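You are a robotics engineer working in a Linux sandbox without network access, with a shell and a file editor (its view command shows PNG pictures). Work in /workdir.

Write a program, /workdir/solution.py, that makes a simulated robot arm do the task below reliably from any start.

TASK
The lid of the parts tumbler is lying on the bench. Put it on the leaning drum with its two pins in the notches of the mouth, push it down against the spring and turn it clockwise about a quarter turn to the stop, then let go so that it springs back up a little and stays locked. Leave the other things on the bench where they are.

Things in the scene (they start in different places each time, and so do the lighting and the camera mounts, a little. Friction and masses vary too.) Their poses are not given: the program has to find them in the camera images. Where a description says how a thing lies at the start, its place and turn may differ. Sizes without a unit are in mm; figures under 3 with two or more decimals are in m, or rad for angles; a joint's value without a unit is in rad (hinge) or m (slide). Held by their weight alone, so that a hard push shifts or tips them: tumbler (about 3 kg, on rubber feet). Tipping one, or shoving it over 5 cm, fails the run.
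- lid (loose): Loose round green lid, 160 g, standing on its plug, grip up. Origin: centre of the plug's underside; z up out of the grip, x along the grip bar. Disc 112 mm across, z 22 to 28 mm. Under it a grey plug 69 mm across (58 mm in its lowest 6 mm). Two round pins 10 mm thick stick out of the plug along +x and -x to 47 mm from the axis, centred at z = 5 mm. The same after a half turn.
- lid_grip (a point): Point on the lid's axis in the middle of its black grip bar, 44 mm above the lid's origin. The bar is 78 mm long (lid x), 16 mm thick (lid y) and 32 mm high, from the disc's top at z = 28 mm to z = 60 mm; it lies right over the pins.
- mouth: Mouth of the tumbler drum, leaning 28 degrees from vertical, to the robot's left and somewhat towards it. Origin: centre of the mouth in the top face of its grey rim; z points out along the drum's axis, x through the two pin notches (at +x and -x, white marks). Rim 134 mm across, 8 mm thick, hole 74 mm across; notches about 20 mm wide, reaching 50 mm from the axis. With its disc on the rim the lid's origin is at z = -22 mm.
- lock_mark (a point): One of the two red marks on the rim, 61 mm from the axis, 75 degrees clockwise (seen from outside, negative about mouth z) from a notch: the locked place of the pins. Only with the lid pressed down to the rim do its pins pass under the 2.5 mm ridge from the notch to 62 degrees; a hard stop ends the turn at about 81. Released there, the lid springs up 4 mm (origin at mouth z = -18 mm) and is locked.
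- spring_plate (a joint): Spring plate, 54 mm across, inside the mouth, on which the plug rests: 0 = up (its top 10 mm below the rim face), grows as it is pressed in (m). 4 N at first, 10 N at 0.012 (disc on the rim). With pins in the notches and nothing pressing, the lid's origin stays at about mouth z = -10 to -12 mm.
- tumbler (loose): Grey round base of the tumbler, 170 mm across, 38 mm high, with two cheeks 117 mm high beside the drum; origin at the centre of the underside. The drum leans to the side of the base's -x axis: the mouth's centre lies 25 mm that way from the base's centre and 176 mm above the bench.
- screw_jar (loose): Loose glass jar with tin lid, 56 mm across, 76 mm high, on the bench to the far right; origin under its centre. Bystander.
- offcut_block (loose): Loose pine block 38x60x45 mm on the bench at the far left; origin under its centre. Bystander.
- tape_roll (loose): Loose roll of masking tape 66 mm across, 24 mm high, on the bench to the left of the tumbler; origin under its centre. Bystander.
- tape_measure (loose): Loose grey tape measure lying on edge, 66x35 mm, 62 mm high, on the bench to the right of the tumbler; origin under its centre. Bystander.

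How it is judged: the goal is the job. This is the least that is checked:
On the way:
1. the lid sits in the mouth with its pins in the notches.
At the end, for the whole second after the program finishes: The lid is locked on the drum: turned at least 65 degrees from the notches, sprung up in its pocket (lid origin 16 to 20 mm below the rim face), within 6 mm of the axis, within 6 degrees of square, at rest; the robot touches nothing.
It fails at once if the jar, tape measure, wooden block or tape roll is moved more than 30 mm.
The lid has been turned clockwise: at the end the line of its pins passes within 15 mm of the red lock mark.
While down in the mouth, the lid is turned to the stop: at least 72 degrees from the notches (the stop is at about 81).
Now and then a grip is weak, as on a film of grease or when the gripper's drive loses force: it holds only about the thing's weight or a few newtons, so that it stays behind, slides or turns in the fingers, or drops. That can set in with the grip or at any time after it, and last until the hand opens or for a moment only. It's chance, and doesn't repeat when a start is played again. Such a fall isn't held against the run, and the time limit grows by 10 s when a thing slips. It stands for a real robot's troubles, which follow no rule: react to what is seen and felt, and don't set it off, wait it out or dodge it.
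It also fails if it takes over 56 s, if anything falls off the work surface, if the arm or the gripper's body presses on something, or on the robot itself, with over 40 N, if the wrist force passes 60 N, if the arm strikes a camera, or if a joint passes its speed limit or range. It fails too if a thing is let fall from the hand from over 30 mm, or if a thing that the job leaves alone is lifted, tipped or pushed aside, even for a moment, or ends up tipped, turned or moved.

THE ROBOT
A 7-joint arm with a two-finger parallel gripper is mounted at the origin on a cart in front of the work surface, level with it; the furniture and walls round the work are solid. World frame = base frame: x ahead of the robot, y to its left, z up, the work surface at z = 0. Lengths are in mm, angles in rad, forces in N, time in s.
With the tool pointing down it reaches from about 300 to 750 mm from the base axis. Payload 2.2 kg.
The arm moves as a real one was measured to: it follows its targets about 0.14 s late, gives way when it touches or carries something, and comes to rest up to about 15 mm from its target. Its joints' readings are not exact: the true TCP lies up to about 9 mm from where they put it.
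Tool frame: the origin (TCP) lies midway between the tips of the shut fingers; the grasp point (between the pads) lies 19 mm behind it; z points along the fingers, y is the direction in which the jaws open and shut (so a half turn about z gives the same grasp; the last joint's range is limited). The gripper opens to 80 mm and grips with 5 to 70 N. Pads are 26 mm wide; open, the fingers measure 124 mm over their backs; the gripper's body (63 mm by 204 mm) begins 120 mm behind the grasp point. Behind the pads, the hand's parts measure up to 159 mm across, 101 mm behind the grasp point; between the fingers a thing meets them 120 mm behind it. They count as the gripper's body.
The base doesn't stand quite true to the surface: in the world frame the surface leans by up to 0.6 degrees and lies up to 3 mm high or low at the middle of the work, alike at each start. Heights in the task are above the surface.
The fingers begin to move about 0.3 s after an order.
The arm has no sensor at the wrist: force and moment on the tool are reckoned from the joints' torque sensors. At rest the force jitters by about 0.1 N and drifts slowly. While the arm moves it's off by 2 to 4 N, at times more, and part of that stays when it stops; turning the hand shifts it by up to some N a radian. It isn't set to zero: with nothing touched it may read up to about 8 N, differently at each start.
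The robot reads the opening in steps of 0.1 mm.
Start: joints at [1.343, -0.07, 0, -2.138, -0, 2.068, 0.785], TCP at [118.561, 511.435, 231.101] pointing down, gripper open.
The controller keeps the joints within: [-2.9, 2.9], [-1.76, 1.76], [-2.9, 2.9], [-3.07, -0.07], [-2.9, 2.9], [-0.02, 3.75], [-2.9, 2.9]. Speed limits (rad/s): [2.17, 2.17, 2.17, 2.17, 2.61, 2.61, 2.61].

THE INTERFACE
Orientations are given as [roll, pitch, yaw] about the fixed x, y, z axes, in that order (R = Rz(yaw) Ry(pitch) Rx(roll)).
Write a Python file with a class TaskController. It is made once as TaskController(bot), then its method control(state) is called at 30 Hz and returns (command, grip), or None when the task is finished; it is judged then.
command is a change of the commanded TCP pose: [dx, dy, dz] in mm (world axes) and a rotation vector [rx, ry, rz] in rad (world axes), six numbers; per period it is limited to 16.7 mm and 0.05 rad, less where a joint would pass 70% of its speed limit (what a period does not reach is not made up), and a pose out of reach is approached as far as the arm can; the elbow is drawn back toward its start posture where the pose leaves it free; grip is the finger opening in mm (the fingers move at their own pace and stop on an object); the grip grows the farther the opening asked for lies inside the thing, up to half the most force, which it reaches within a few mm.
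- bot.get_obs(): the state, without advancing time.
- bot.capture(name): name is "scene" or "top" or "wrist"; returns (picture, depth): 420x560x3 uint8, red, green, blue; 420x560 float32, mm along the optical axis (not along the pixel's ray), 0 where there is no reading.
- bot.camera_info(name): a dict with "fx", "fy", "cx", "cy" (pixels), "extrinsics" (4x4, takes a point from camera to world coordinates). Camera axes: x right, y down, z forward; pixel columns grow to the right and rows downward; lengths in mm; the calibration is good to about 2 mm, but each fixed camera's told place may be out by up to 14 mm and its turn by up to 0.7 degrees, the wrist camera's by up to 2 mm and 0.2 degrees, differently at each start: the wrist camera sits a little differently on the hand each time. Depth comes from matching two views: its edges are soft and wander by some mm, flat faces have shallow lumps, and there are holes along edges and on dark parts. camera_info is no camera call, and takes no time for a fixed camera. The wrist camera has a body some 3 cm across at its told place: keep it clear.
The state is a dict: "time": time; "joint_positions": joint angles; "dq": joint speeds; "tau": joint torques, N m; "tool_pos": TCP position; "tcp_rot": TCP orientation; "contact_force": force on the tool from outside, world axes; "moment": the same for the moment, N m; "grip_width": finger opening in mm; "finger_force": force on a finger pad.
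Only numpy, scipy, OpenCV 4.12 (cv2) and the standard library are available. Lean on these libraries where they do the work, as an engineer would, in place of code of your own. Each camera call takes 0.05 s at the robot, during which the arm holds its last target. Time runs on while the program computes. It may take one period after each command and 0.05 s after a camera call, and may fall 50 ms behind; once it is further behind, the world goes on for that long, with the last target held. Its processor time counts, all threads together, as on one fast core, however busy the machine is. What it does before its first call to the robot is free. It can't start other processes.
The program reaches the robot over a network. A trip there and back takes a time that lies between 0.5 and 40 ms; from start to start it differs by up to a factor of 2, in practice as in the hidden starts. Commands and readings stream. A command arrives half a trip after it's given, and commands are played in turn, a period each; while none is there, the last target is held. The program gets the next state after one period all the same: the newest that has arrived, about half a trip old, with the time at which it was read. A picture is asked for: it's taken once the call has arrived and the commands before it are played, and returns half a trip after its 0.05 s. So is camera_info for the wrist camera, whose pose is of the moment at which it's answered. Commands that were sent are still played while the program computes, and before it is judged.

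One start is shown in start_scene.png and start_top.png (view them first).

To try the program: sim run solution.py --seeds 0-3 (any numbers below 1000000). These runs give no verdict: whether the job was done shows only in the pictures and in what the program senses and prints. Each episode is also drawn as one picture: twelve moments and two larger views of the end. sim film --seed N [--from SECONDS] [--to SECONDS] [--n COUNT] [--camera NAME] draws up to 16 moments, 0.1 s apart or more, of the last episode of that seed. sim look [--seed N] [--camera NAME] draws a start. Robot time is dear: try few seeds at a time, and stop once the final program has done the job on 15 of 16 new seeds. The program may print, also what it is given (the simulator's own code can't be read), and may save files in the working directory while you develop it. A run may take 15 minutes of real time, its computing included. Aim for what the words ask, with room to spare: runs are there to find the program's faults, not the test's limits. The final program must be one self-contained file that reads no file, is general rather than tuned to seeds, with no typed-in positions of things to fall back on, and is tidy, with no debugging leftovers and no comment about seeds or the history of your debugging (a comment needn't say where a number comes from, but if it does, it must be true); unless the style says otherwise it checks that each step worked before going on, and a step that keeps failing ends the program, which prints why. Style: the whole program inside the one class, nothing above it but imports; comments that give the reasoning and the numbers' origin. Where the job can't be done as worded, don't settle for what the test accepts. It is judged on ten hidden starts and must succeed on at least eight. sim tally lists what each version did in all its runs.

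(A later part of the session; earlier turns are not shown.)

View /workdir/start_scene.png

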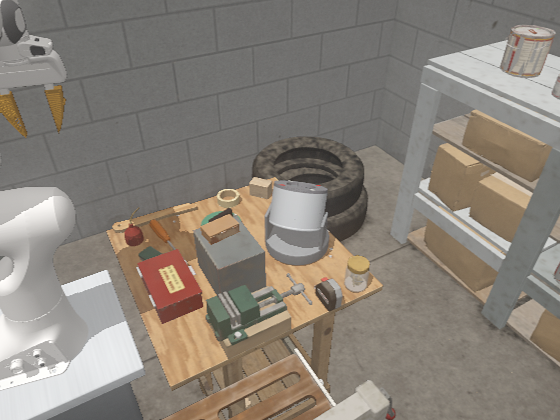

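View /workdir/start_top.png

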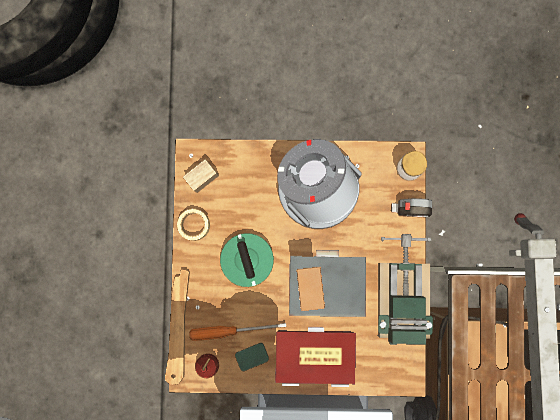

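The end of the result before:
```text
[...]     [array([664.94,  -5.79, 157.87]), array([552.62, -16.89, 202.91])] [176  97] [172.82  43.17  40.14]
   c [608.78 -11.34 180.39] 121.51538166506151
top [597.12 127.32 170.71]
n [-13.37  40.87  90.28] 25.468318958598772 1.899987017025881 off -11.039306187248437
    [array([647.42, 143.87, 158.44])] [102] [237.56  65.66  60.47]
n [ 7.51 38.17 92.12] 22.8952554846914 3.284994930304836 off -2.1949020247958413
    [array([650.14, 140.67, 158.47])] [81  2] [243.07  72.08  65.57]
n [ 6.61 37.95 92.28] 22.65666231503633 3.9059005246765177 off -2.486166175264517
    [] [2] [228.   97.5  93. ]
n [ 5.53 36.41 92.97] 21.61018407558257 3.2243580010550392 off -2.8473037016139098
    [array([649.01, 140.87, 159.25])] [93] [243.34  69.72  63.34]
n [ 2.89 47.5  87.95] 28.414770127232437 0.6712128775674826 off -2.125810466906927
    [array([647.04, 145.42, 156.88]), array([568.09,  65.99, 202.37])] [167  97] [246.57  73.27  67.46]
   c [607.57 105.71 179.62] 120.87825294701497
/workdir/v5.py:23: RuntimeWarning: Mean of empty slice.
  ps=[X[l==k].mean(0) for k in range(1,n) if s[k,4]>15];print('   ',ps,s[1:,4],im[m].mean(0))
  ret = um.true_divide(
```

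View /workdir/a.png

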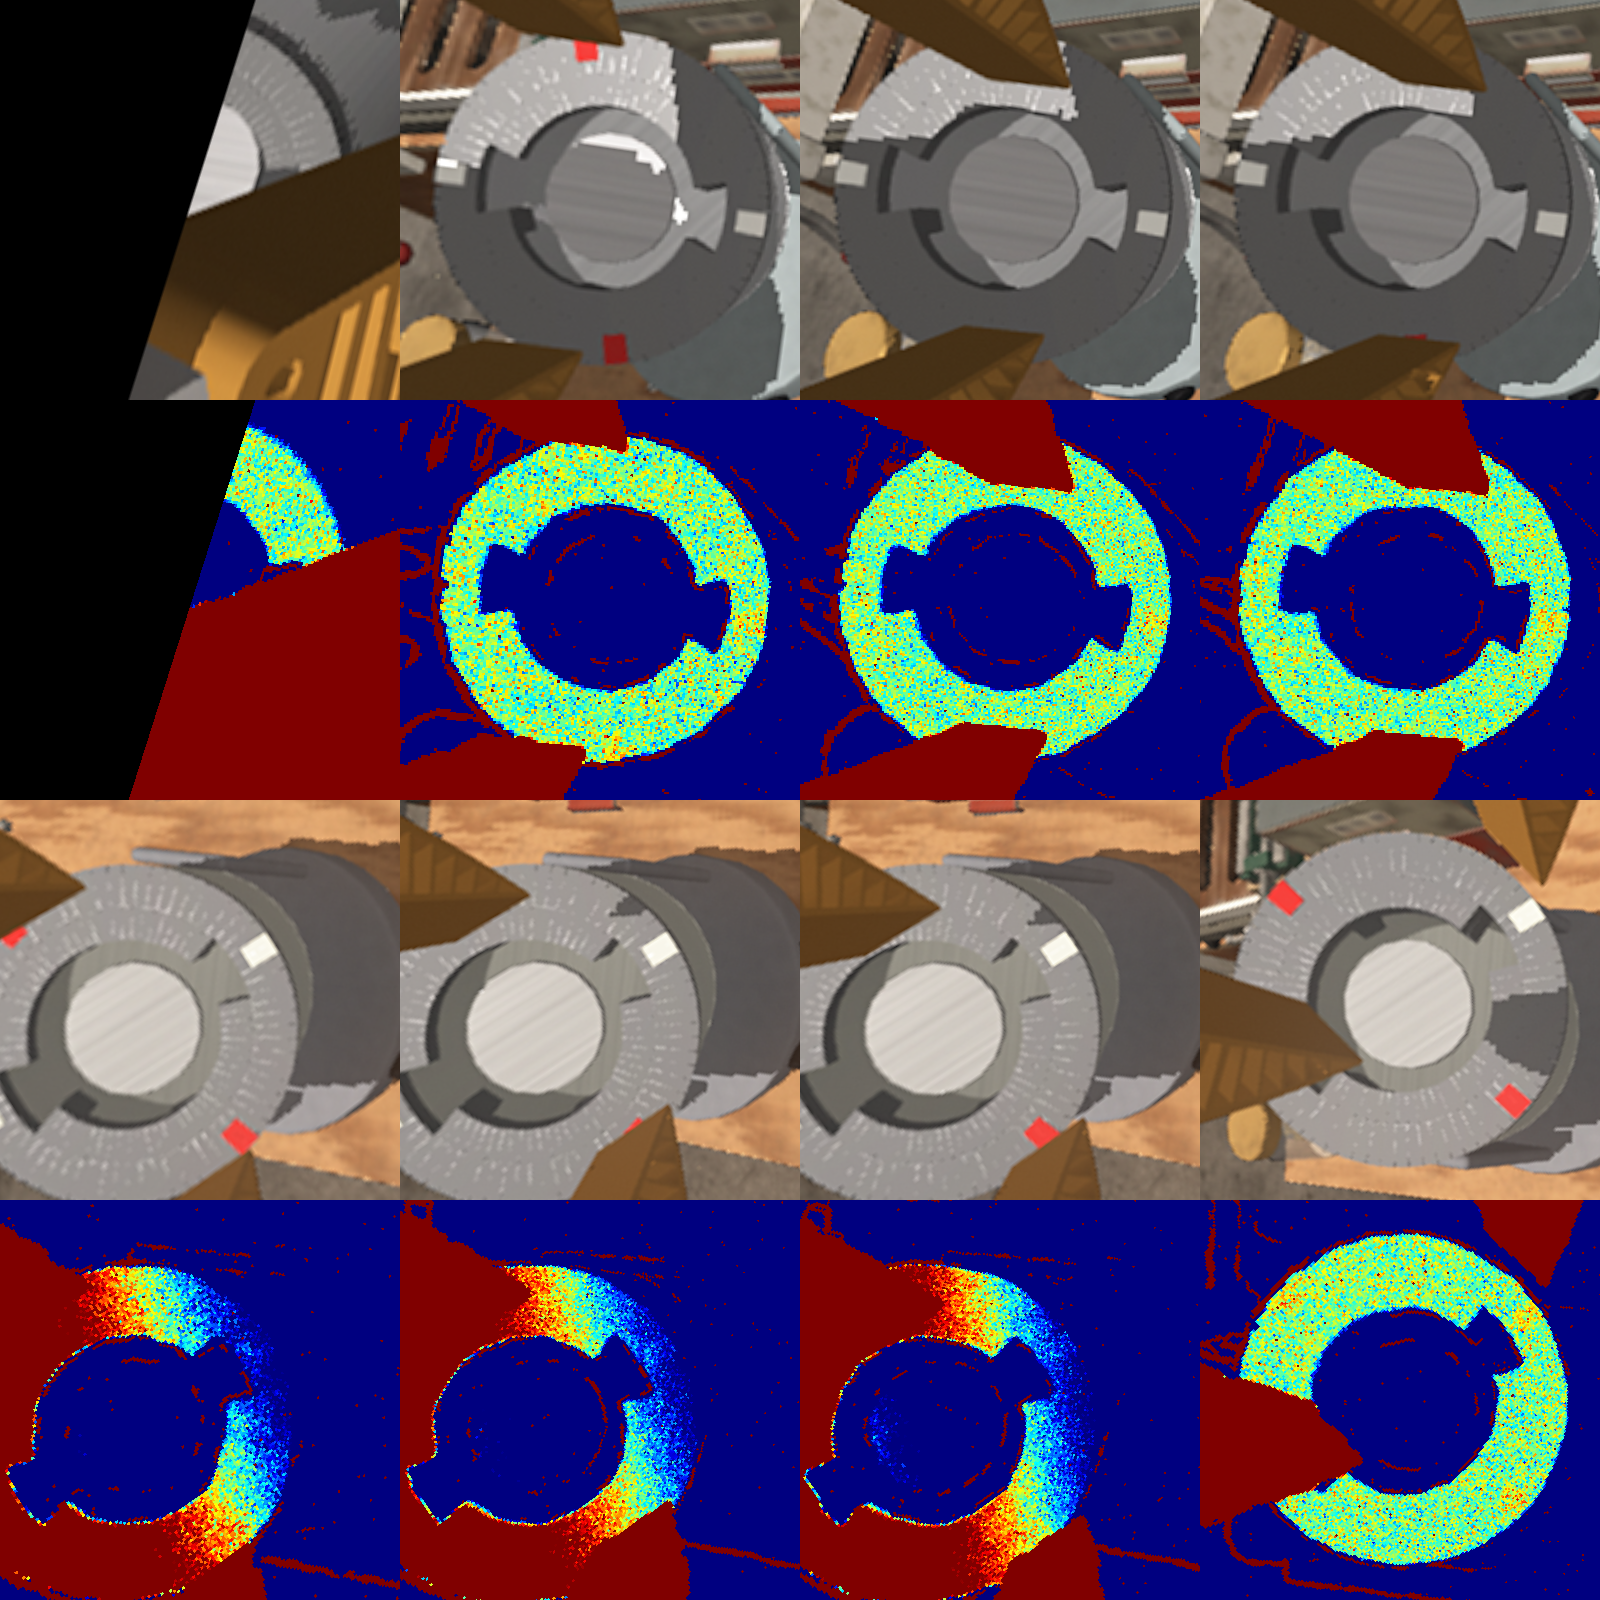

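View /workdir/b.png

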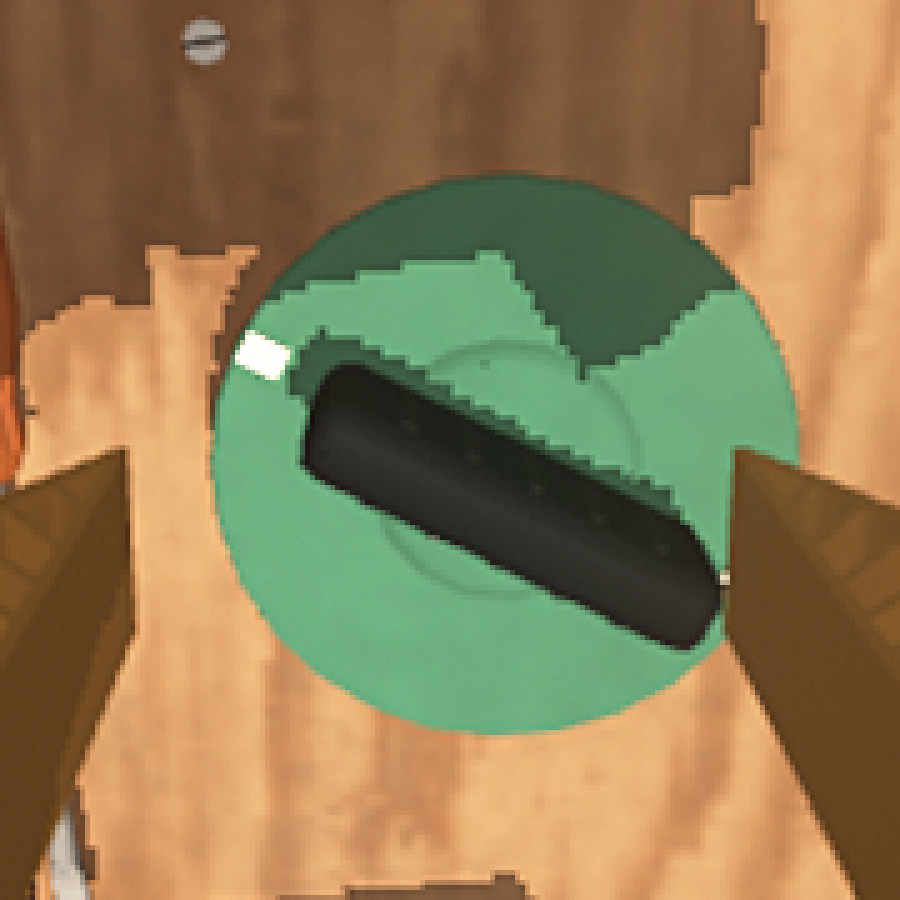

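```bash
cd /workdir; for s in $(seq 10 33); do sim look --seed $s --camera top >/dev/null; done; python3 -c "
import cv2,numpy as np
ims=[cv2.imread('pics/look_%d.png'%s) for s in range(10,34)];print(ims[0].shape)
ims=[cv2.resize(i,(560,420))[110:420,150:460] for i in ims]
cv2.imwrite('a.png',np.vstack([np.hstack(ims[k:k+6]) for k in range(0,24,6)]))"
```

View /workdir/a.png

```text
(420, 560, 3)
[ WARN:0@0.172] global loadsave.cpp:275 findDecoder imread_('pics/look_26.png'): can't open/read file: check file path/integrity
[ WARN:0@0.173] global loadsave.cpp:275 findDecoder imread_('pics/look_27.png'): can't open/read file: check file path/integrity
[ WARN:0@0.173] global loadsave.cpp:275 findDecoder imread_('pics/look_28.png'): can't open/read file: check file path/integrity
[ WARN:0@0.173] global loadsave.cpp:275 findDecoder imread_('pics/look_29.png'): can't open/read file: check file path/integrity
[ WARN:0@0.173] global loadsave.cpp:275 findDecoder imread_('pics/look_30.png'): can't open/read file: check file path/integrity
[ WARN:0@0.173] global loadsave.cpp:275 findDecoder imread_('pics/look_31.png'): can't open/read file: check file path/integrity
[ WARN:0@0.173] global loadsave.cpp:275 findDecoder imread_('pics/look_32.png'): can't open/read file: check file path/integrity
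[ WARN:0@0.173] global loadsave.cpp:275 findDecoder imread_('pics/look_33.png'): can't open/read file: check file path/integrity
Traceback (most recent call last):
  File "<string>", line 4, in <module>
    ims=[cv2.resize(i,(560,420))[110:420,150:460] for i in ims]
         ~~~~~~~~~~^^^^^^^^^^^^^
cv2.error: OpenCV(4.12.0) /io/opencv/modules/imgproc/src/resize.cpp:4208: error: (-215:Assertion failed) !ssize.empty() in function 'resize'
```

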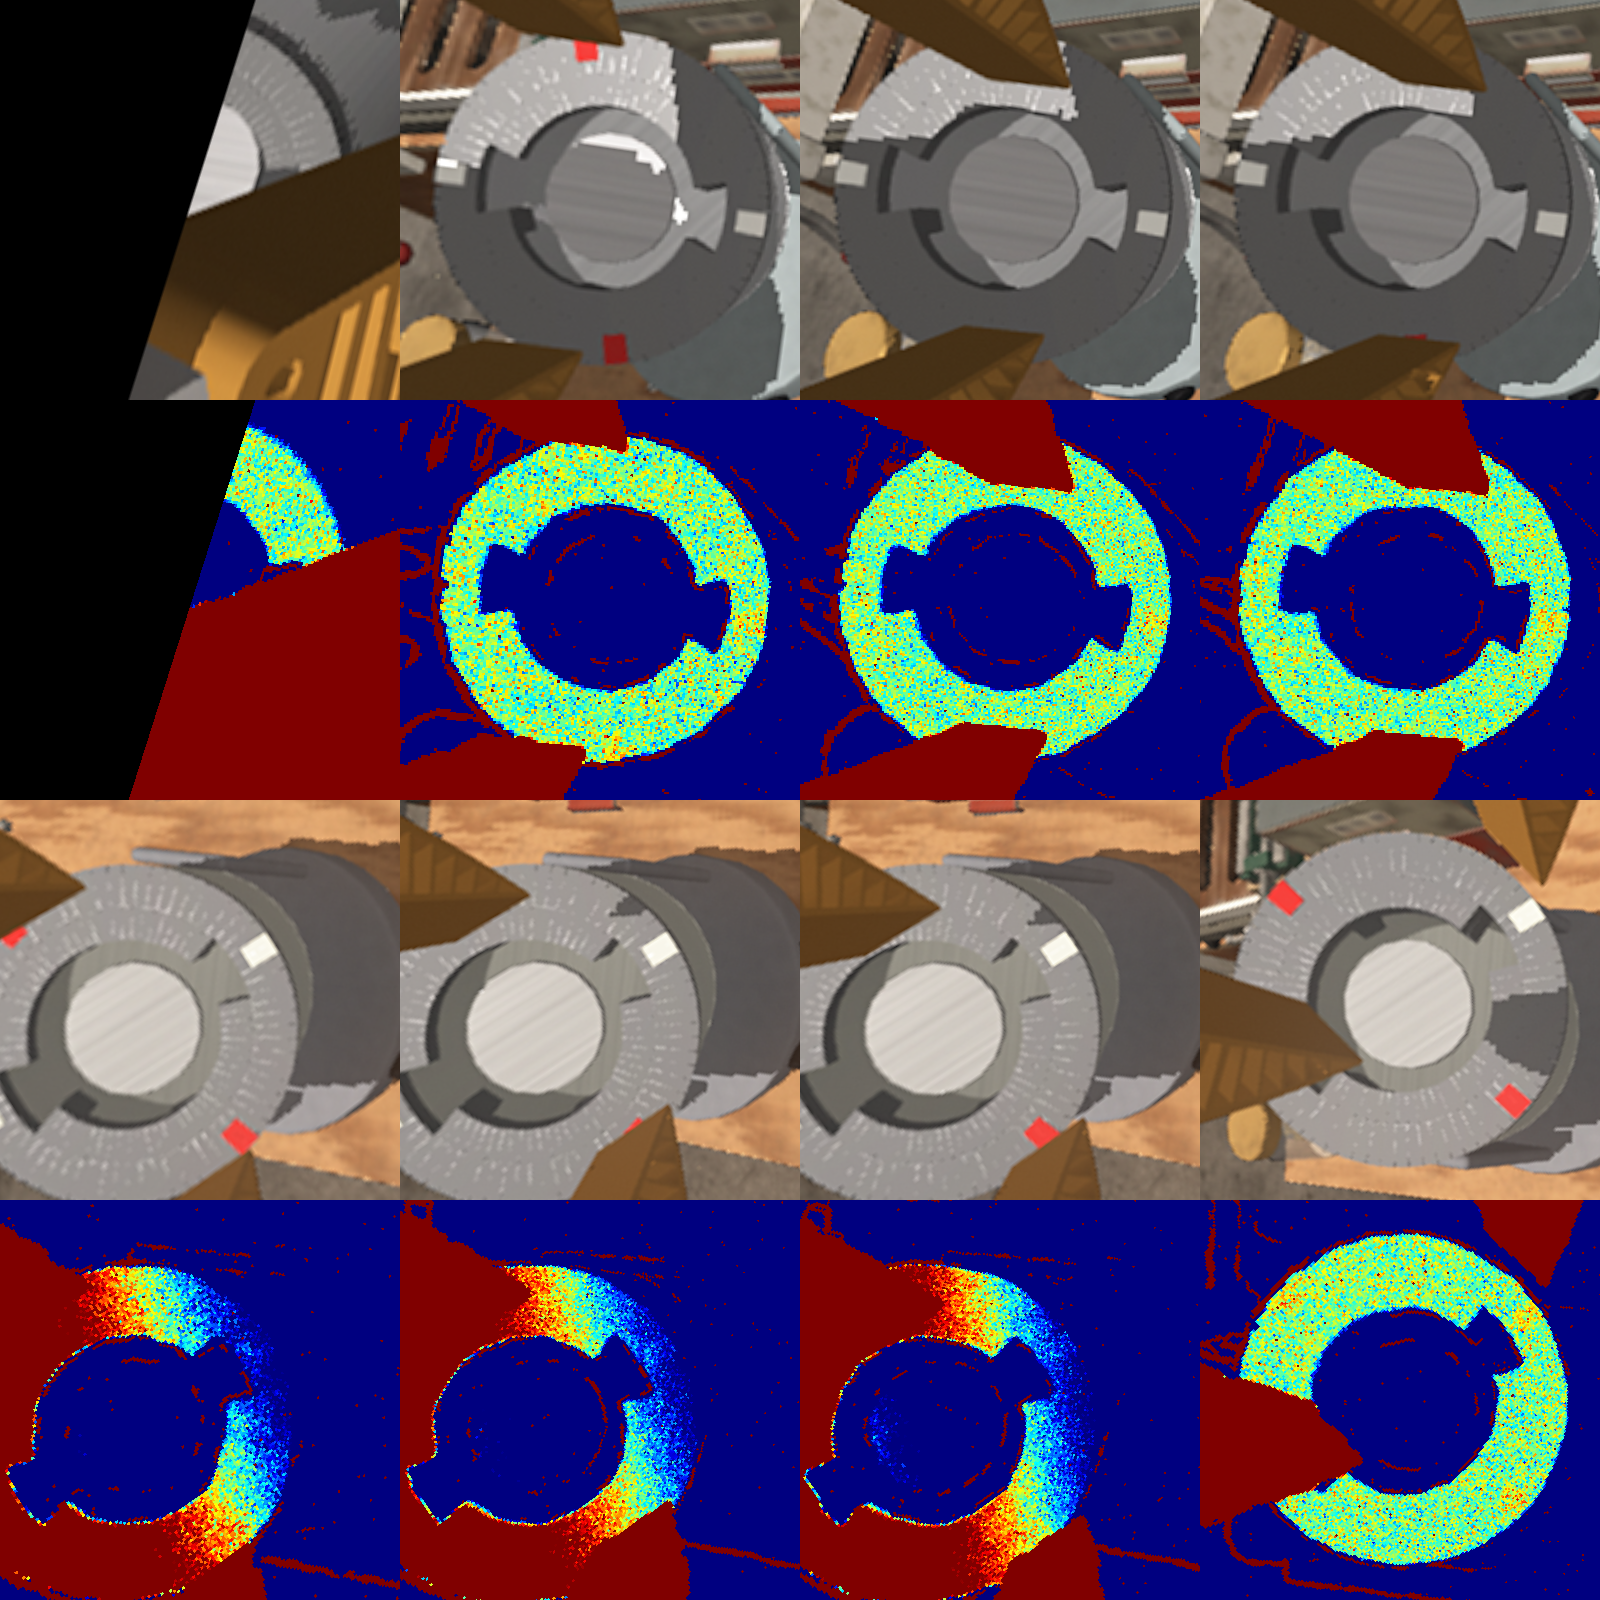

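```bash
cd /workdir; ls pics; sim look --seed 26 --camera top; sim tally; python3 -c "
import cv2,numpy as np
ims=[cv2.imread('pics/look_%d.png'%s) for s in range(10,26)];print(ims[0].shape)
ims=[cv2.resize(i,(560,420))[110:420,150:460] for i in ims]
cv2.imwrite('a.png',np.vstack([np.hstack(ims[k:k+4]) for k in range(0,16,4)]))"
```

View /workdir/a.png

```text
film_6_1.png
film_6_2.png
look_1.png
look_10.png
look_11.png
look_12.png
look_13.png
look_14.png
look_15.png
look_16.png
look_17.png
look_18.png
look_19.png
look_2.png
look_20.png
look_21.png
look_22.png
look_23.png
look_24.png
look_25.png
look_3.png
look_4.png
look_5.png
look_6.png
look_7.png
look_8.png
look_9.png
picture: /workdir/pics/look_26.png
version 1, probe.py: 4 runs, on seeds 0-3; peak wrist force 0 N, highest fall 0 mm, largest shift of a thing to be left alone 0 mm
version 2, ex.py: 2 runs, on seeds 1-2; peak wrist force 2 N, highest fall 0 mm, largest shift of a thing to be left alone 0 mm
The program as it stands hasn't run.
(420, 560, 3)
```

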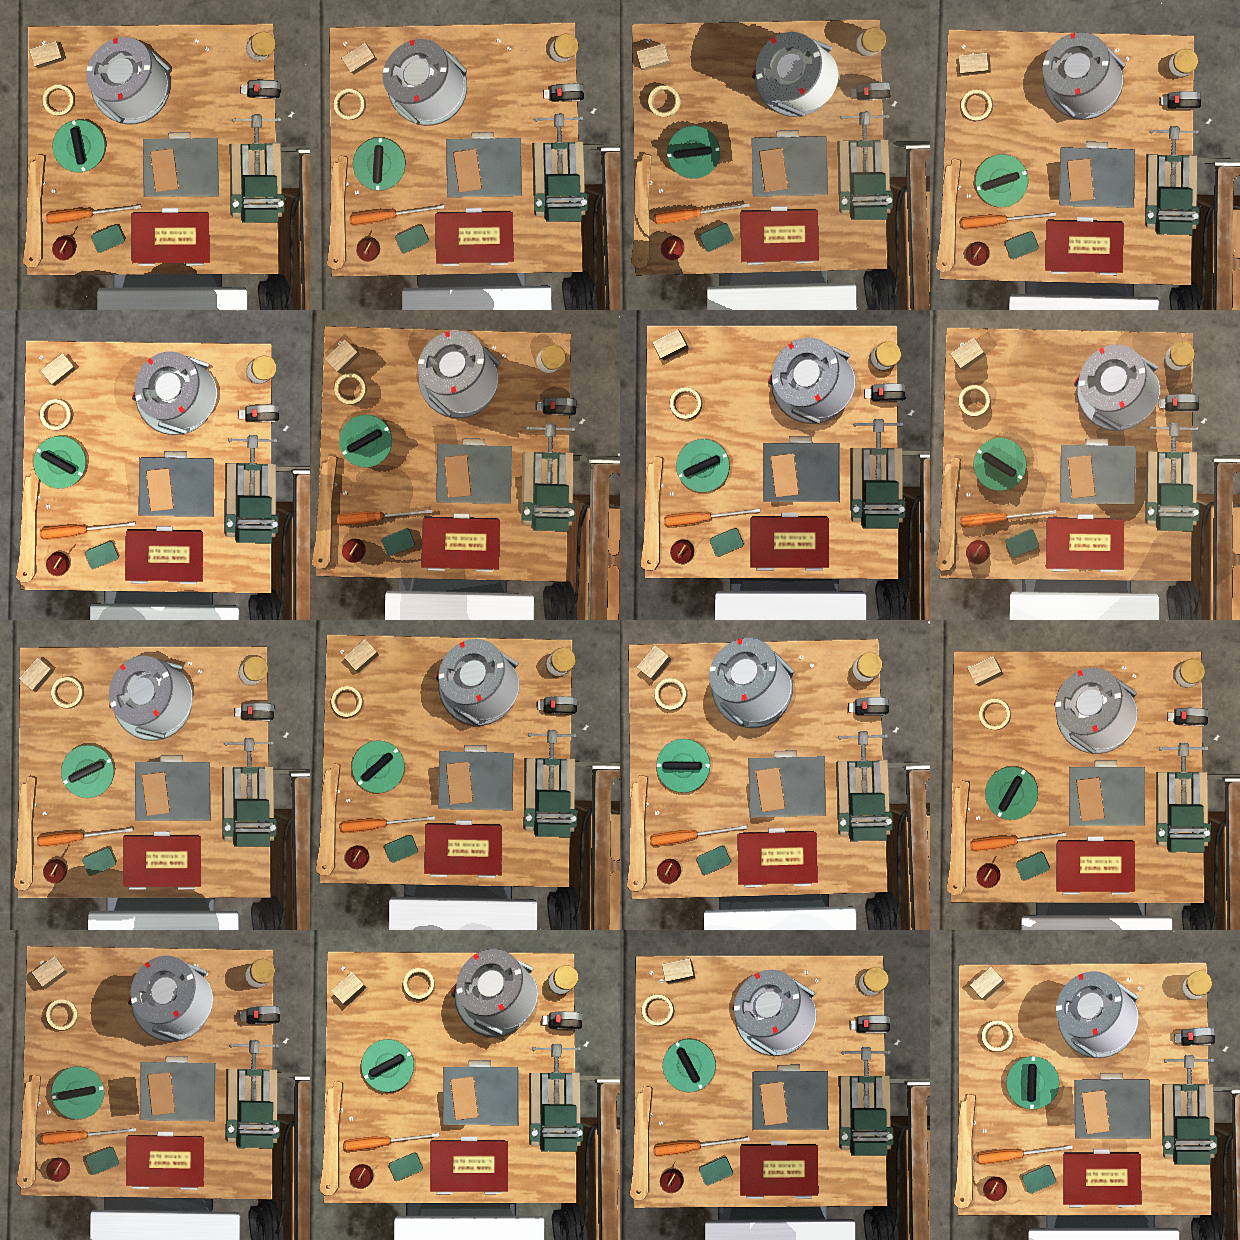

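```bash
cd /workdir; cat > solution.py <<'E'
import itertools
from collections import deque
from types import SimpleNamespace

import cv2
import numpy as np
from scipy.optimize import least_squares
from scipy.spatial.transform import Rotation


class TaskController:
    """Puts the lid on the leaning drum and locks its bayonet.

    The top camera says roughly where mouth and lid are. The wrist camera then measures the
    mouth, and later the lid in the fingers, with the hand turned as it will be for the
    insertion, so that the errors of the camera's mount and of the joint readings cancel.

    The job is a generator that yields once per period; it sets a reference pose, and
    control() makes the soft, sticky arm follow it. Poses are 4x4 matrices, lengths in mm.
    """

    class Setback(Exception):
        """A step did not work: let go, look again and go on from what is seen."""

    DT = 1 / 30

    # Sizes from the task's description.
    DISC_RADIUS = 56.0
    DISC_TOP = 28.0            # above the lid's origin
    BAR_THICKNESS = 16.0
    MARK_RADIUS = 61.0
    MARK_ANGLE = np.radians(75)
    STOP_ANGLE = np.radians(81)
    LEAN = np.radians(28)
    PRESSED_Z = -22.0          # the lid's origin in the mouth's frame, disc on the rim
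    LOCKED_Z = -18.0           # ... and sprung up in the pocket

    GRASP_Z = 32.0             # fingertips 4 mm over the disc: the pads cover most of the bar
    OPENING = 56.0             # 20 mm of room on either side of the bar
    PRESS_FORCE = 19.0         # the spring's 10 N, and margin for the force reading's error
    BUMP_FORCE = 32.0          # give up a step well before the limits of 40 and 60 N
    ATTEMPTS = 6

    # The arm follows about 0.14 s late and sticks up to 15 mm short of its target, so a PI
    # loop on the measured pose compares it with the reference of LAG periods ago.
    LAG = 5
    KP, KI = 0.5, 5.0

    def __init__(self, bot):
        self.bot = bot
        self.job = self.run()
        self.ref = None                 # where the TCP should be
        self.past = deque(maxlen=self.LAG)
        self.error = np.zeros(6)
        self.forces = deque(maxlen=4)
        self.grip = 80.0
        self.free_axis = None           # in contact, force rules along this axis
        self.slack = 0.0                # in contact, errors this small (mm) are left alone
        self.mouth = None
        self.hold = None                # the TCP's pose in the frame of the held lid
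        self.at_stop = False

    # ------------------------------------------------------------------ servo

    def control(self, state):
        self.sense(state)
        before = self.ref.copy()
        try:
            next(self.job)
        except StopIteration:
            return None
        error = self.twist(self.tool, self.past[0])
        self.past.append(self.ref.copy())
        change, pull = error - self.error, error.copy()
        self.error = error
        if self.free_axis is not None:
            for part in (change, pull):
                part[:3] -= self.free_axis * (part[:3] @ self.free_axis)
            pull[:3] -= self.limited(pull[:3], self.slack)
        # In fast moves most of the error is lag, which must not wind the integral up.
        pull = np.r_[self.limited(pull[:3], 8.0), self.limited(pull[3:], 0.03)]
        command = self.twist(before, self.ref) + self.KP * change + self.KI * self.DT * pull
        return command, self.grip

    def sense(self, state):
        self.state = state
        self.now = state["time"]
        self.tool = self.pose(state["tool_pos"], Rotation.from_euler("xyz", state["tcp_rot"]))
        self.forces.append(np.r_[state["contact_force"], state["moment"]])
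        if self.ref is None:
            self.ref = self.tool.copy()
            self.past.append(self.ref.copy())
            self.tare()
        wrench = np.mean(self.forces, axis=0) - self.bias
        self.force, self.moment = wrench[:3], wrench[3:]

    def tare(self):
        self.bias = np.mean(self.forces, axis=0)

    def say(self, text):
        print(f"[{self.now:5.1f} s] {text}")

    # --------------------------------------------------------------- geometry

    @staticmethod
    def pose(position=(0, 0, 0), rotation=None):
        pose = np.eye(4)
        pose[:3, 3] = position
        if rotation is not None:
            pose[:3, :3] = rotation.as_matrix()
        return pose

    def frame(self, origin, x, z):
        """The pose with this z axis whose x axis is nearest to x."""
        y = np.cross(z, x)
        y /= np.linalg.norm(y)
        pose = self.pose(origin)
        pose[:3, :3] = np.c_[np.cross(y, z), y, z]
        return pose

    def turned(self, clockwise, position=(0, 0, 0)):
        return self.pose(position, Rotation.from_euler("z", -clockwise))

    def facing(self, frame, z, x=0.0):
        """The tool's pose at (x, 0, z) of a frame, pointing down its z axis."""
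        return frame @ self.pose((x, 0, z), Rotation.from_euler("x", np.pi))

    @staticmethod
    def twist(start, goal):
        turn = Rotation.from_matrix(goal[:3, :3] @ start[:3, :3].T).as_rotvec()
        return np.r_[goal[:3, 3] - start[:3, 3], turn]

    def moved(self, pose, twist):
        turn = Rotation.from_rotvec(twist[3:]) * Rotation.from_matrix(pose[:3, :3])
        return self.pose(pose[:3, 3] + twist[:3], turn)

    @staticmethod
    def limited(vector, length):
        return vector * min(1.0, length / (np.linalg.norm(vector) + 1e-9))

    def within_wrist_range(self, frame):
        """Of a frame and its half turn, the one whose x axis points to the arm's left.

        The last joint is then between -2.4 and 0.8 rad, and has room for the clockwise turn.
        """
        left = np.cross((0, 0, 1), frame[:3, 3])
        return frame if frame[:3, 0] @ left > 0 else frame @ self.turned(np.pi)

    def seat(self, lid, mouth=None):
        """How a lid sits in the mouth; its turn is clockwise from the nearer notch."""
        local = np.linalg.inv(self.mouth if mouth is None else mouth) @ lid
        turn = -np.arctan2(local[1, 0], local[0, 0])
        seat = SimpleNamespace(z=local[2, 3], off=np.hypot(*local[:2, 3]),
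                               tilt=np.arccos(min(local[2, 2], 1.0)),
                               turn=(turn + np.pi / 4) % np.pi - np.pi / 4)
        # Resting on its pins or on the plug's step, the lid's origin is above -6 mm.
        seat.inside = seat.off < 10 and -30 < seat.z < -8 and seat.tilt < np.radians(10)
        return seat

    def held_lid(self):
        return self.tool @ np.linalg.inv(self.hold)

    # ------------------------------------------------------------- perception

    def look(self, camera):
        picture, depth = self.bot.capture(camera)
        info = self.bot.camera_info(camera)
        eye = np.asarray(info["extrinsics"], float)
        rows, columns = np.indices(depth.shape, dtype=np.float32)
        rays = np.dstack([(columns - info["cx"]) / info["fx"], (rows - info["cy"]) / info["fy"],
                          np.ones_like(rows)]) @ eye[:3, :3].T.astype(np.float32)
        red, green, blue = cv2.split(picture.astype(np.float32))
        # Colours are told by their ratios, which shadows leave alone.
        return SimpleNamespace(
            eye=eye, rays=rays, valid=depth > 0, pixel=depth / info["fx"],
            points=rays * depth[..., None] + eye[:3, 3].astype(np.float32),
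            red=(red > 2 * green) & (red > 2 * blue) & (green < 1.5 * blue) & (red > 60),
            green=(green > 1.25 * red) & (green > 1.05 * blue) & (green > 30),
            black=(np.maximum(red, green) < 70) & (red < 1.3 * blue + 5) & (green < 1.2 * red + 5))

    @staticmethod
    def on_plane(view, pixels, origin, normal):
        """Where pixels' rays meet a plane: sharper than the depth, whose edges wander."""
        rays, eye = view.rays[pixels], view.eye[:3, 3]
        return eye + rays * ((origin - eye) @ normal / (rays @ normal))[:, None]

    @staticmethod
    def fit_plane(points):
        """A point and the upward normal of the plane on which most of the points lie."""
        points = points[::len(points) // 3000 + 1].astype(float)
        kept = points
        for _ in range(10):
            centre = kept.mean(axis=0)
            normal = np.linalg.svd(kept - centre, full_matrices=False)[2][2]
            distance = np.abs((points - centre) @ normal)
            kept = points[distance <= 3 * np.median(distance)]
        return centre, normal * np.sign(normal[2])

    def find_mouth(self, view):
        """The mouth's pose from its two red marks and the rim's plane, or None."""
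        count, labels = cv2.connectedComponents(view.red.astype(np.uint8))
        # The rim is 145 to 210 mm high; the other red things on the bench are lower.
        high = view.red & view.valid & (view.points[..., 2] > 110)
        marks = []
        for label in np.unique(labels[high]):
            pixels = np.nonzero(labels == label)
            known = view.valid[pixels]
            area = len(known) * np.median(view.pixel[pixels][known]) ** 2
            if 25 < area < 200:
                marks.append((pixels, np.median(view.points[pixels][known], axis=0)))
        for (pixels_a, a), (pixels_b, b) in itertools.combinations(marks, 2):
            if abs(np.linalg.norm(a - b) - 2 * self.MARK_RADIUS) > 15:
                continue
            points = view.points[view.valid & ~view.green]
            radius = np.linalg.norm(points - (a + b) / 2, axis=1)
            rim = points[(radius > 51) & (radius < 64)]
            if len(rim) < 100:
                continue
            origin, normal = self.fit_plane(rim)
            a, b = (self.on_plane(view, pixels, origin, normal).mean(axis=0)
                    for pixels in (pixels_a, pixels_b))
            if (abs(np.arccos(normal[2]) - self.LEAN) < np.radians(7)
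                    and abs(np.linalg.norm(a - b) - 2 * self.MARK_RADIUS) < 7):
                mouth = self.frame((a + b) / 2, a - b, normal) @ self.turned(-self.MARK_ANGLE)
                return self.within_wrist_range(mouth)
        return None

    def fit_disc(self, edge, tolerance):
        """The centre of the lid's outline among 2D edge points, and the share of it seen.

        Fingers and bar add edges of their own, so point pairs first vote for a centre.
        """
        a, b = edge[np.random.default_rng(0).integers(len(edge), size=(2, 200))]
        half = np.linalg.norm(b - a, axis=1, keepdims=True) / 2 + 1e-9
        rise = np.sqrt(np.maximum(self.DISC_RADIUS ** 2 - half ** 2, 0))
        centres = (a + b) / 2 + (b - a)[:, ::-1] * (1, -1) / (2 * half) * rise

        def misfit(centre, points=edge):
            return np.linalg.norm(points - centre, axis=-1) - self.DISC_RADIUS

        centre = centres[np.argmax((np.abs(misfit(centres[:, None])) < tolerance).sum(axis=1))]
        outline = edge[np.abs(misfit(centre)) < 2 * tolerance]
        if len(outline) < 20:
            return centre, 0.0
        centre = least_squares(misfit, centre, args=(outline,), loss="soft_l1").x
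        x, y = (edge[np.abs(misfit(centre)) < tolerance] - centre).T
        return centre, len(np.unique(np.arctan2(y, x) // np.radians(10))) / 36

    def find_lid(self, view):
        """The lid's pose from its green disc and black bar, or None if it isn't seen grip up."""
        green = view.green.astype(np.uint8)
        # The bar may cut the disc in two, so nearby patches count as one.
        _, labels, stats, _ = cv2.connectedComponentsWithStats(cv2.dilate(green, np.ones((5, 5))))
        outline = green > cv2.erode(green, cv2.getStructuringElement(cv2.MORPH_CROSS, (3, 3)))
        for label in 1 + np.argsort(-stats[1:, cv2.CC_STAT_AREA])[:4]:
            patch = labels == label
            face = patch & view.green & view.valid
            if face.sum() < 300:
                continue
            origin, normal = self.fit_plane(view.points[face])
            disc = self.frame(origin, np.cross(normal, (1, 0, 0)), normal)
            edge = (self.on_plane(view, patch & outline, origin, normal) - origin) @ disc[:3, :2]
            centre, share = self.fit_disc(edge, max(1.2, np.median(view.pixel[face])))
            if share < 0.4:
                continue
            centre = origin + disc[:3, :2] @ centre
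            # The bar's silhouette, cast on the plane at half its height, is longest along it.
            middle = centre + 16 * normal
            bar = self.on_plane(view, view.black, middle, normal) - middle
            bar = bar[np.linalg.norm(bar, axis=1) < 48]
            if len(bar) * np.median(view.pixel[face]) ** 2 < 300:
                continue
            along = np.linalg.svd(bar - bar.mean(axis=0), full_matrices=False)[2][0]
            return self.frame(centre - self.DISC_TOP * normal, along, normal)
        return None

    def measure_hold(self):
        """Sees how the lid sits in the fingers."""
        view = self.look("wrist")
        lid = self.find_lid(view)
        if lid is None:
            raise self.Setback("the lid is not seen in the hand")
        lid = self.mount @ np.linalg.inv(view.eye) @ lid
        if np.linalg.norm(lid[:3, 3] - (0, 0, self.GRASP_Z)) > 40:
            raise self.Setback("the lid is not in the hand")
        # The flat pads line the bar up with the tool's x axis.
        self.hold = np.linalg.inv(self.frame(lid[:3, 3], (1, 0, 0), lid[:3, 2]))

    # ----------------------------------------------------------------- motion

    def tick(self):
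        """One period, with the checks that hold throughout."""
        yield
        if np.linalg.norm(self.force) > self.BUMP_FORCE:
            raise self.Setback(f"the hand met {np.linalg.norm(self.force):.0f} N")
        if self.hold is not None and abs(self.state["grip_width"] - self.BAR_THICKNESS) > 5:
            raise self.Setback(f"the grip gave way, to {self.state['grip_width']:.1f} mm")

    def wait(self, seconds):
        for _ in range(round(seconds / self.DT)):
            yield from self.tick()

    def move(self, *goals, speed=220.0):
        """Moves through poses; each leg starts a little before the last ends, rounding corners."""
        legs, start, begin = [], self.ref, 0.0
        for goal in goals:
            twist = self.twist(start, goal)
            # At 0.8 rad/s on average, the peak stays under the limit of 0.05 rad a period.
            time = max(np.linalg.norm(twist[:3]) / speed, np.linalg.norm(twist[3:]) / 0.8, 0.4)
            legs.append((twist, begin, time))
            start, end, begin = goal, begin + time, begin + time - 0.25
        start = self.ref
        for t in np.arange(self.DT, end + self.DT, self.DT):
            self.ref = start
            for twist, begin, time in legs:
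                share = (1 - np.cos(np.pi * np.clip((t - begin) / time, 0, 1))) / 2
                self.ref = self.moved(self.ref, share * twist)
            yield from self.tick()

    def settle(self, tolerance, patience=1.5):
        """Waits until the TCP stays this near (mm) to the reference; 1 mm goes with 0.6 degrees."""
        good = 0
        for _ in range(round(patience / self.DT)):
            yield from self.tick()
            error = self.twist(self.tool, self.ref)
            miss = max(np.linalg.norm(error[:3]), 100 * np.linalg.norm(error[3:]))
            good = good + 1 if miss < tolerance else 0
            if good == 4:
                return

    def raised(self, pose, z):
        return self.moved(pose, np.r_[0, 0, max(z - pose[2, 3], 0), 0, 0, 0])

    def travel(self, goal):
        """Takes the empty hand to a pose, passing over the drum's top and all that is lower."""
        z = self.mouth[2, 3] + 75
        if np.linalg.norm(goal[:2, 3] - self.ref[:2, 3]) < 80:
            yield from self.move(goal)
        else:
            yield from self.move(self.raised(self.ref, z), self.raised(goal, z), goal)
        yield from self.settle(3.0, 1.0)

    # ------------------------------------------------------------------ steps

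    def viewpoint(self, frame):
        """Over the mouth, and drawn back so far that the fingers hide neither red mark."""
        return self.facing(frame, 55, -50)

    def survey_mouth(self):
        for _ in range(3):
            yield from self.travel(self.viewpoint(self.mouth))
            mouth = self.find_mouth(self.look("wrist"))
            if mouth is None:
                self.mouth = self.mouth @ self.pose((-15, 0, 10))
                continue
            shift = np.linalg.inv(self.mouth) @ mouth
            self.mouth = mouth
            # Had the hand stood much farther forward, a finger might have cut into a mark.
            if shift[0, 3] > -20 and shift[0, 0] > 0.95:
                return
        raise self.Setback("the wrist camera does not find the mouth")

    def inspect_lid(self, guess):
        """Measures a loose lid from close by."""
        guess = self.within_wrist_range(guess)
        yield from self.travel(self.facing(guess, 105, -15))
        lid = self.find_lid(self.look("wrist"))
        if lid is None:
            raise self.Setback("the wrist camera does not find the lid")
        return lid if lid[:3, 0] @ guess[:3, 0] > 0 else lid @ self.turned(np.pi)

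    def grasp(self, lid):
        self.grip = self.OPENING
        yield from self.move(self.facing(lid, 75), self.facing(lid, self.GRASP_Z), speed=90)
        yield from self.settle(1.5)
        self.grip = 0.0
        widths = deque(maxlen=5)
        for _ in range(60):
            yield from self.tick()
            widths.append(self.state["grip_width"])
            if max(widths) < self.OPENING - 10 and np.ptp(widths) < 0.3:
                break
        if abs(widths[-1] - self.BAR_THICKNESS) > 4:
            raise self.Setback(f"the fingers closed to {widths[-1]:.1f} mm, not on the bar")
        self.measure_hold()

    def carry(self):
        """Lifts the lid and brings it to just over the mouth, pins over the notches."""
        lid = self.held_lid()
        yield from self.move(self.raised(lid, lid[2, 3] + 35) @ self.hold, speed=80)
        yield from self.wait(0.1)
        self.measure_hold()
        # From 30 mm over the rim's plane a straight line clears the rim, and from the height
        # of the mouth it clears everything else on the bench.
        z = lid[2, 3] + (30 - self.seat(lid).z) / self.mouth[2, 2]
        z = np.clip(z, self.mouth[2, 3] + 15, self.mouth[2, 3] + 90)
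        yield from self.move(self.raised(lid, z) @ self.hold,
                             self.mouth @ self.pose((0, 0, 30)) @ self.hold)

    def push(self, z, force, turn=0.0, offset=(0, 0), speed=35.0):
        """One period of pushing the lid in with a force; returns the lid's new target height."""
        axis = self.mouth[:3, 2]
        z -= np.clip(4.0 * (force - self.force @ axis), -speed, speed) * self.DT
        self.free_axis = axis
        self.ref = self.mouth @ self.turned(turn, (*offset, z)) @ self.hold
        yield from self.tick()
        return z

    def insert(self):
        for _ in range(3):
            self.free_axis = None
            self.measure_hold()
            z = 7.0
            yield from self.move(self.mouth @ self.pose((0, 0, z)) @ self.hold, speed=60)
            yield from self.settle(1.0)
            self.tare()
            search = 0.0
            for _ in range(round(4 / self.DT)):
                seat = self.seat(self.held_lid())
                if seat.z < -11:
                    return
                # Caught on the rim, the lid is led round a widening spiral until it drops in.
                if seat.z > -8 and self.force @ self.mouth[:3, 2] > 7:
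                    search += self.DT
                offset = min(2.5 * search, 6) * np.array([np.cos(7 * search), np.sin(7 * search)])
                z = yield from self.push(z, 12, 0.05 * np.sin(4 * search), offset)
            self.say("the lid did not go in; lifting it off again")
            self.free_axis = None
            yield from self.move(self.mouth @ self.pose((0, 0, 15)) @ self.hold, speed=60)
        raise self.Setback("the lid does not go into the mouth")

    def lock(self):
        """Presses the lid down to the rim, turns it to the stop and eases off."""
        axis = self.mouth[:3, 2]
        self.slack = 1.5
        local = np.linalg.inv(self.mouth) @ self.ref @ np.linalg.inv(self.hold)
        offset, z = local[:2, 3], local[2, 3]
        turn = self.seat(self.held_lid()).turn
        for _ in range(round(3 / self.DT)):
            z = yield from self.push(z, self.PRESS_FORCE, turn, offset)
            if (self.force @ axis > self.PRESS_FORCE - 2
                    and self.seat(self.held_lid()).z < self.PRESSED_Z + 3):
                break
        else:
            raise self.Setback("the lid does not go down to the rim")
        self.say("lid pressed down")
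        # The arm follows with a lag of some degrees; a greater one means that the lid is stuck.
        turns = deque(maxlen=8)
        while True:
            turns.append(self.seat(self.held_lid()).turn)
            stalled = len(turns) == turns.maxlen and turns[-1] - turns[0] < np.radians(1)
            if (stalled and turn - turns[-1] > np.radians(4) and self.moment @ axis > 0.6
                    or turn > self.STOP_ANGLE + np.radians(10)):
                break
            turn += self.DT * (0.7 if turn < self.MARK_ANGLE else 0.25)
            z = yield from self.push(z, self.PRESS_FORCE, turn, offset)
        self.say(f"turned to {np.degrees(turns[-1]):.1f} degrees")
        self.at_stop = turns[-1] > self.MARK_ANGLE

    def let_go(self):
        """Takes the load off the lid, opens the hand and draws it back."""
        self.hold = None
        self.free_axis, self.slack = None, 0.0
        for _ in range(0):
            yield
        self.ref = self.tool @ self.pose((0, 0, -4))
        self.past.clear()
        self.past.append(self.ref.copy())
        self.error = self.twist(self.tool, self.ref)
        for _ in range(20):
            yield
        self.grip = 80.0
        for _ in range(45):
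            yield
            if self.state["grip_width"] > 45:
                break
        yield from self.move(self.ref @ self.pose((0, 0, -45)), speed=90)

    def run(self):
        self.mount = np.linalg.inv(self.tool) @ self.bot.camera_info("wrist")["extrinsics"]
        view = self.look("top")
        self.mouth, lid = self.find_mouth(view), self.find_lid(view)
        yield from self.survey_mouth()
        lid = yield from self.inspect_lid(lid)
        try:
            yield from self.grasp(lid)
            yield from self.carry()
            yield from self.insert()
            yield from self.lock()
        except self.Setback as why:
            self.say(why)
        yield from self.let_go()
        yield from self.travel(self.viewpoint(self.mouth @ self.turned(self.STOP_ANGLE)) @ self.pose((30, 0, 0)))
        view = self.look("wrist")
        lid, mouth = self.find_lid(view), self.find_mouth(view)
        if lid is not None:
            print(self.seat(lid), self.seat(lid, mouth), mouth is None)
E
cat > devtail.py <<'E'

_Base=TaskController
class TaskController(_Base):
    def __init__(s,bot):
        s.log=[];s.caps=[];s.msgs=[]
        class B:
            def capture(_,n):
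                r=bot.capture(n);s.caps.append([n,*r,None,s.state]);return r
            def camera_info(_,n):
                i=bot.camera_info(n)
                if s.caps:s.caps[-1][3]=i
                return i
            def get_obs(_):return bot.get_obs()
        super().__init__(B());s.acc=np.zeros(6);s.saved=0
        import time;s.fn='data/r_%d.pkl'%(time.time()*1e6)
    def save(s):
        import pickle;pickle.dump((s.log,s.caps),open(s.fn,'wb'))
    def measure_hold(s,*a,**k):
        r=super().measure_hold(*a,**k);h=np.linalg.inv(s.hold)
        s.say('  hold %s n %s w %.1f ff %.1f'%(h[:3,3].round(1),np.degrees(h[:2,2]).round(1),s.state['grip_width'],s.state['finger_force']));return r
    def control(s,st):
        try:r=super().control(st)
        except BaseException:
            s.save();raise
        if r is None: print(s.fn);s.save();return None
        s.acc=s.acc+r[0]
        s.log.append(dict(st=st,ref=s.ref.copy(),tool=s.tool.copy(),mouth=None if s.mouth is None else s.mouth.copy(),hold=s.hold,F=s.force,M=s.moment,acc=s.acc,grip=r[1]))
        if st['time']>55 and not s.saved: s.saved=1;print(s.fn);s.save()
        return r
E
cat > go.sh <<'E'
cat solution.py devtail.py > dev.py; sim run dev.py --seeds $1
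E
cat > t1.py <<'E'
import pickle,glob,numpy as np,time
from solution import TaskController as T
np.set_printoptions(precision=2,suppress=True,linewidth=150)
class B:
    def capture(s,n):return s.c[1],s.c[2]
    def camera_info(s,n):return s.c[3]
b=B();t=T(b)
cs=[['top',*pickle.load(open(f,'rb'))['top']] for f in sorted(glob.glob('data/p_*'))]
for f in sorted(glob.glob('data/e_*.pkl')): cs+=pickle.load(open(f,'rb'))[1]
for c in cs:
    b.c=c;t0=time.time();v=t.look(c[0]);m=t.find_mouth(v);l=t.find_lid(v)
    f=lambda p:None if p is None else (p[:3,3],p[:3,0],p[:3,2])
    print(c[0],'%.2f'%(time.time()-t0),'M',f(m),'\n      L',f(l))
E
python3 t1.py
```

```text
top 0.07 M (array([609.24, -41.94, 185.75]), array([-0.33,  0.86, -0.38]), array([0.18, 0.45, 0.88])) 
      L (array([428.47, 152.36,   8.59]), array([-0.29,  0.96, -0.01]), array([0.03, 0.01, 1.  ]))
top 0.03 M (array([597.4 , 127.46, 171.14]), array([-0.57,  0.73, -0.37]), array([0.04, 0.48, 0.88])) 
      L (array([407.41, 192.8 ,  -2.72]), array([-0.89,  0.46,  0.01]), array([0.01, 0.01, 1.  ]))
top 0.03 M (array([634.32,  -8.91, 179.73]), array([ 0.09,  0.92, -0.38]), array([0.36, 0.33, 0.87])) 
      L (array([ 357.75, -180.47,   73.86]), array([-0.78, -0.46,  0.43]), array([0.16, 0.51, 0.85]))
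top 0.03 M (array([620.35,  -1.59, 184.02]), array([ 0.02,  0.92, -0.4 ]), array([0.33, 0.37, 0.87])) 
      L (array([ 342.66, -181.43,   81.29]), array([-0.01,  0.81, -0.58]), array([0.19, 0.57, 0.8 ]))
top 0.03 M (array([620.42,  -1.55, 183.77]), array([ 0.01,  0.92, -0.4 ]), array([0.36, 0.37, 0.86])) 
      L (array([ 362.89, -181.96,   77.35]), array([-0.88, -0.3 ,  0.37]), array([0.17, 0.52, 0.84]))
wrist 0.02 M None 
      L (array([476.17, 210.17,   1.19]), array([ 0.12, -0.99,  0.01]), array([-0.01,  0.01,  1.  ]))
wrist 0.03 M (array([611.94, -15.33, 180.98]), array([ 0.04,  0.92, -0.38]), array([0.32, 0.35, 0.88])) 
      L (array([475.43, 209.22,   0.6 ]), array([ 0.98, -0.18,  0.01]), array([-0.01,  0.01,  1.  ]))
wrist 0.03 M None 
      L None
wrist 0.03 M None 
      L None
wrist 0.04 M (array([608.45, -11.33, 180.56]), array([ 0.04,  0.92, -0.38]), array([0.32, 0.35, 0.88])) 
      L (array([473.07, 211.99,  -0.19]), array([-0.23,  0.97, -0.01]), array([-0.  ,  0.01,  1.  ]))
wrist 0.02 M None 
      L (array([472.71, 211.64,   1.19]), array([ 0.13, -0.99,  0.01]), array([-0.01,  0.01,  1.  ]))
top 0.03 M (array([597.33, 127.43, 170.32]), array([-0.57,  0.73, -0.38]), array([0.02, 0.48, 0.88])) 
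      L (array([408.37, 192.87,  -2.48]), array([-0.89,  0.46, -0.02]), array([-0.02,  0.  ,  1.  ]))
wrist 0.02 M None 
      L (array([422.75, 168.12,   2.07]), array([ 0.88, -0.47,  0.01]), array([-0.  ,  0.01,  1.  ]))
wrist 0.03 M (array([612.11, 102.66, 181.17]), array([-0.56,  0.73, -0.38]), array([0.03, 0.48, 0.88])) 
      L (array([422.24, 167.51,   3.55]), array([ 0.88, -0.47,  0.01]), array([-0.  ,  0.01,  1.  ]))
wrist 0.02 M None 
      L (array([422.33, 168.23,   3.57]), array([ 0.92, -0.39,  0.  ]), array([-0.,  0.,  1.]))
wrist 0.02 M None 
      L (array([422.7 , 168.2 ,   3.51]), array([ 0.92, -0.4 ,  0.01]), array([-0.  ,  0.01,  1.  ]))
wrist 0.03 M (array([607.25, 105.34, 179.86]), array([-0.56,  0.74, -0.38]), array([0.03, 0.48, 0.88])) 
      L (array([420.56, 171.66,   1.64]), array([-0.92,  0.39, -0.01]), array([-0.  ,  0.01,  1.  ]))
wrist 0.02 M None 
      L (array([421.48, 170.31,   2.16]), array([ 0.88, -0.48,  0.01]), array([-0.01,  0.01,  1.  ]))
```

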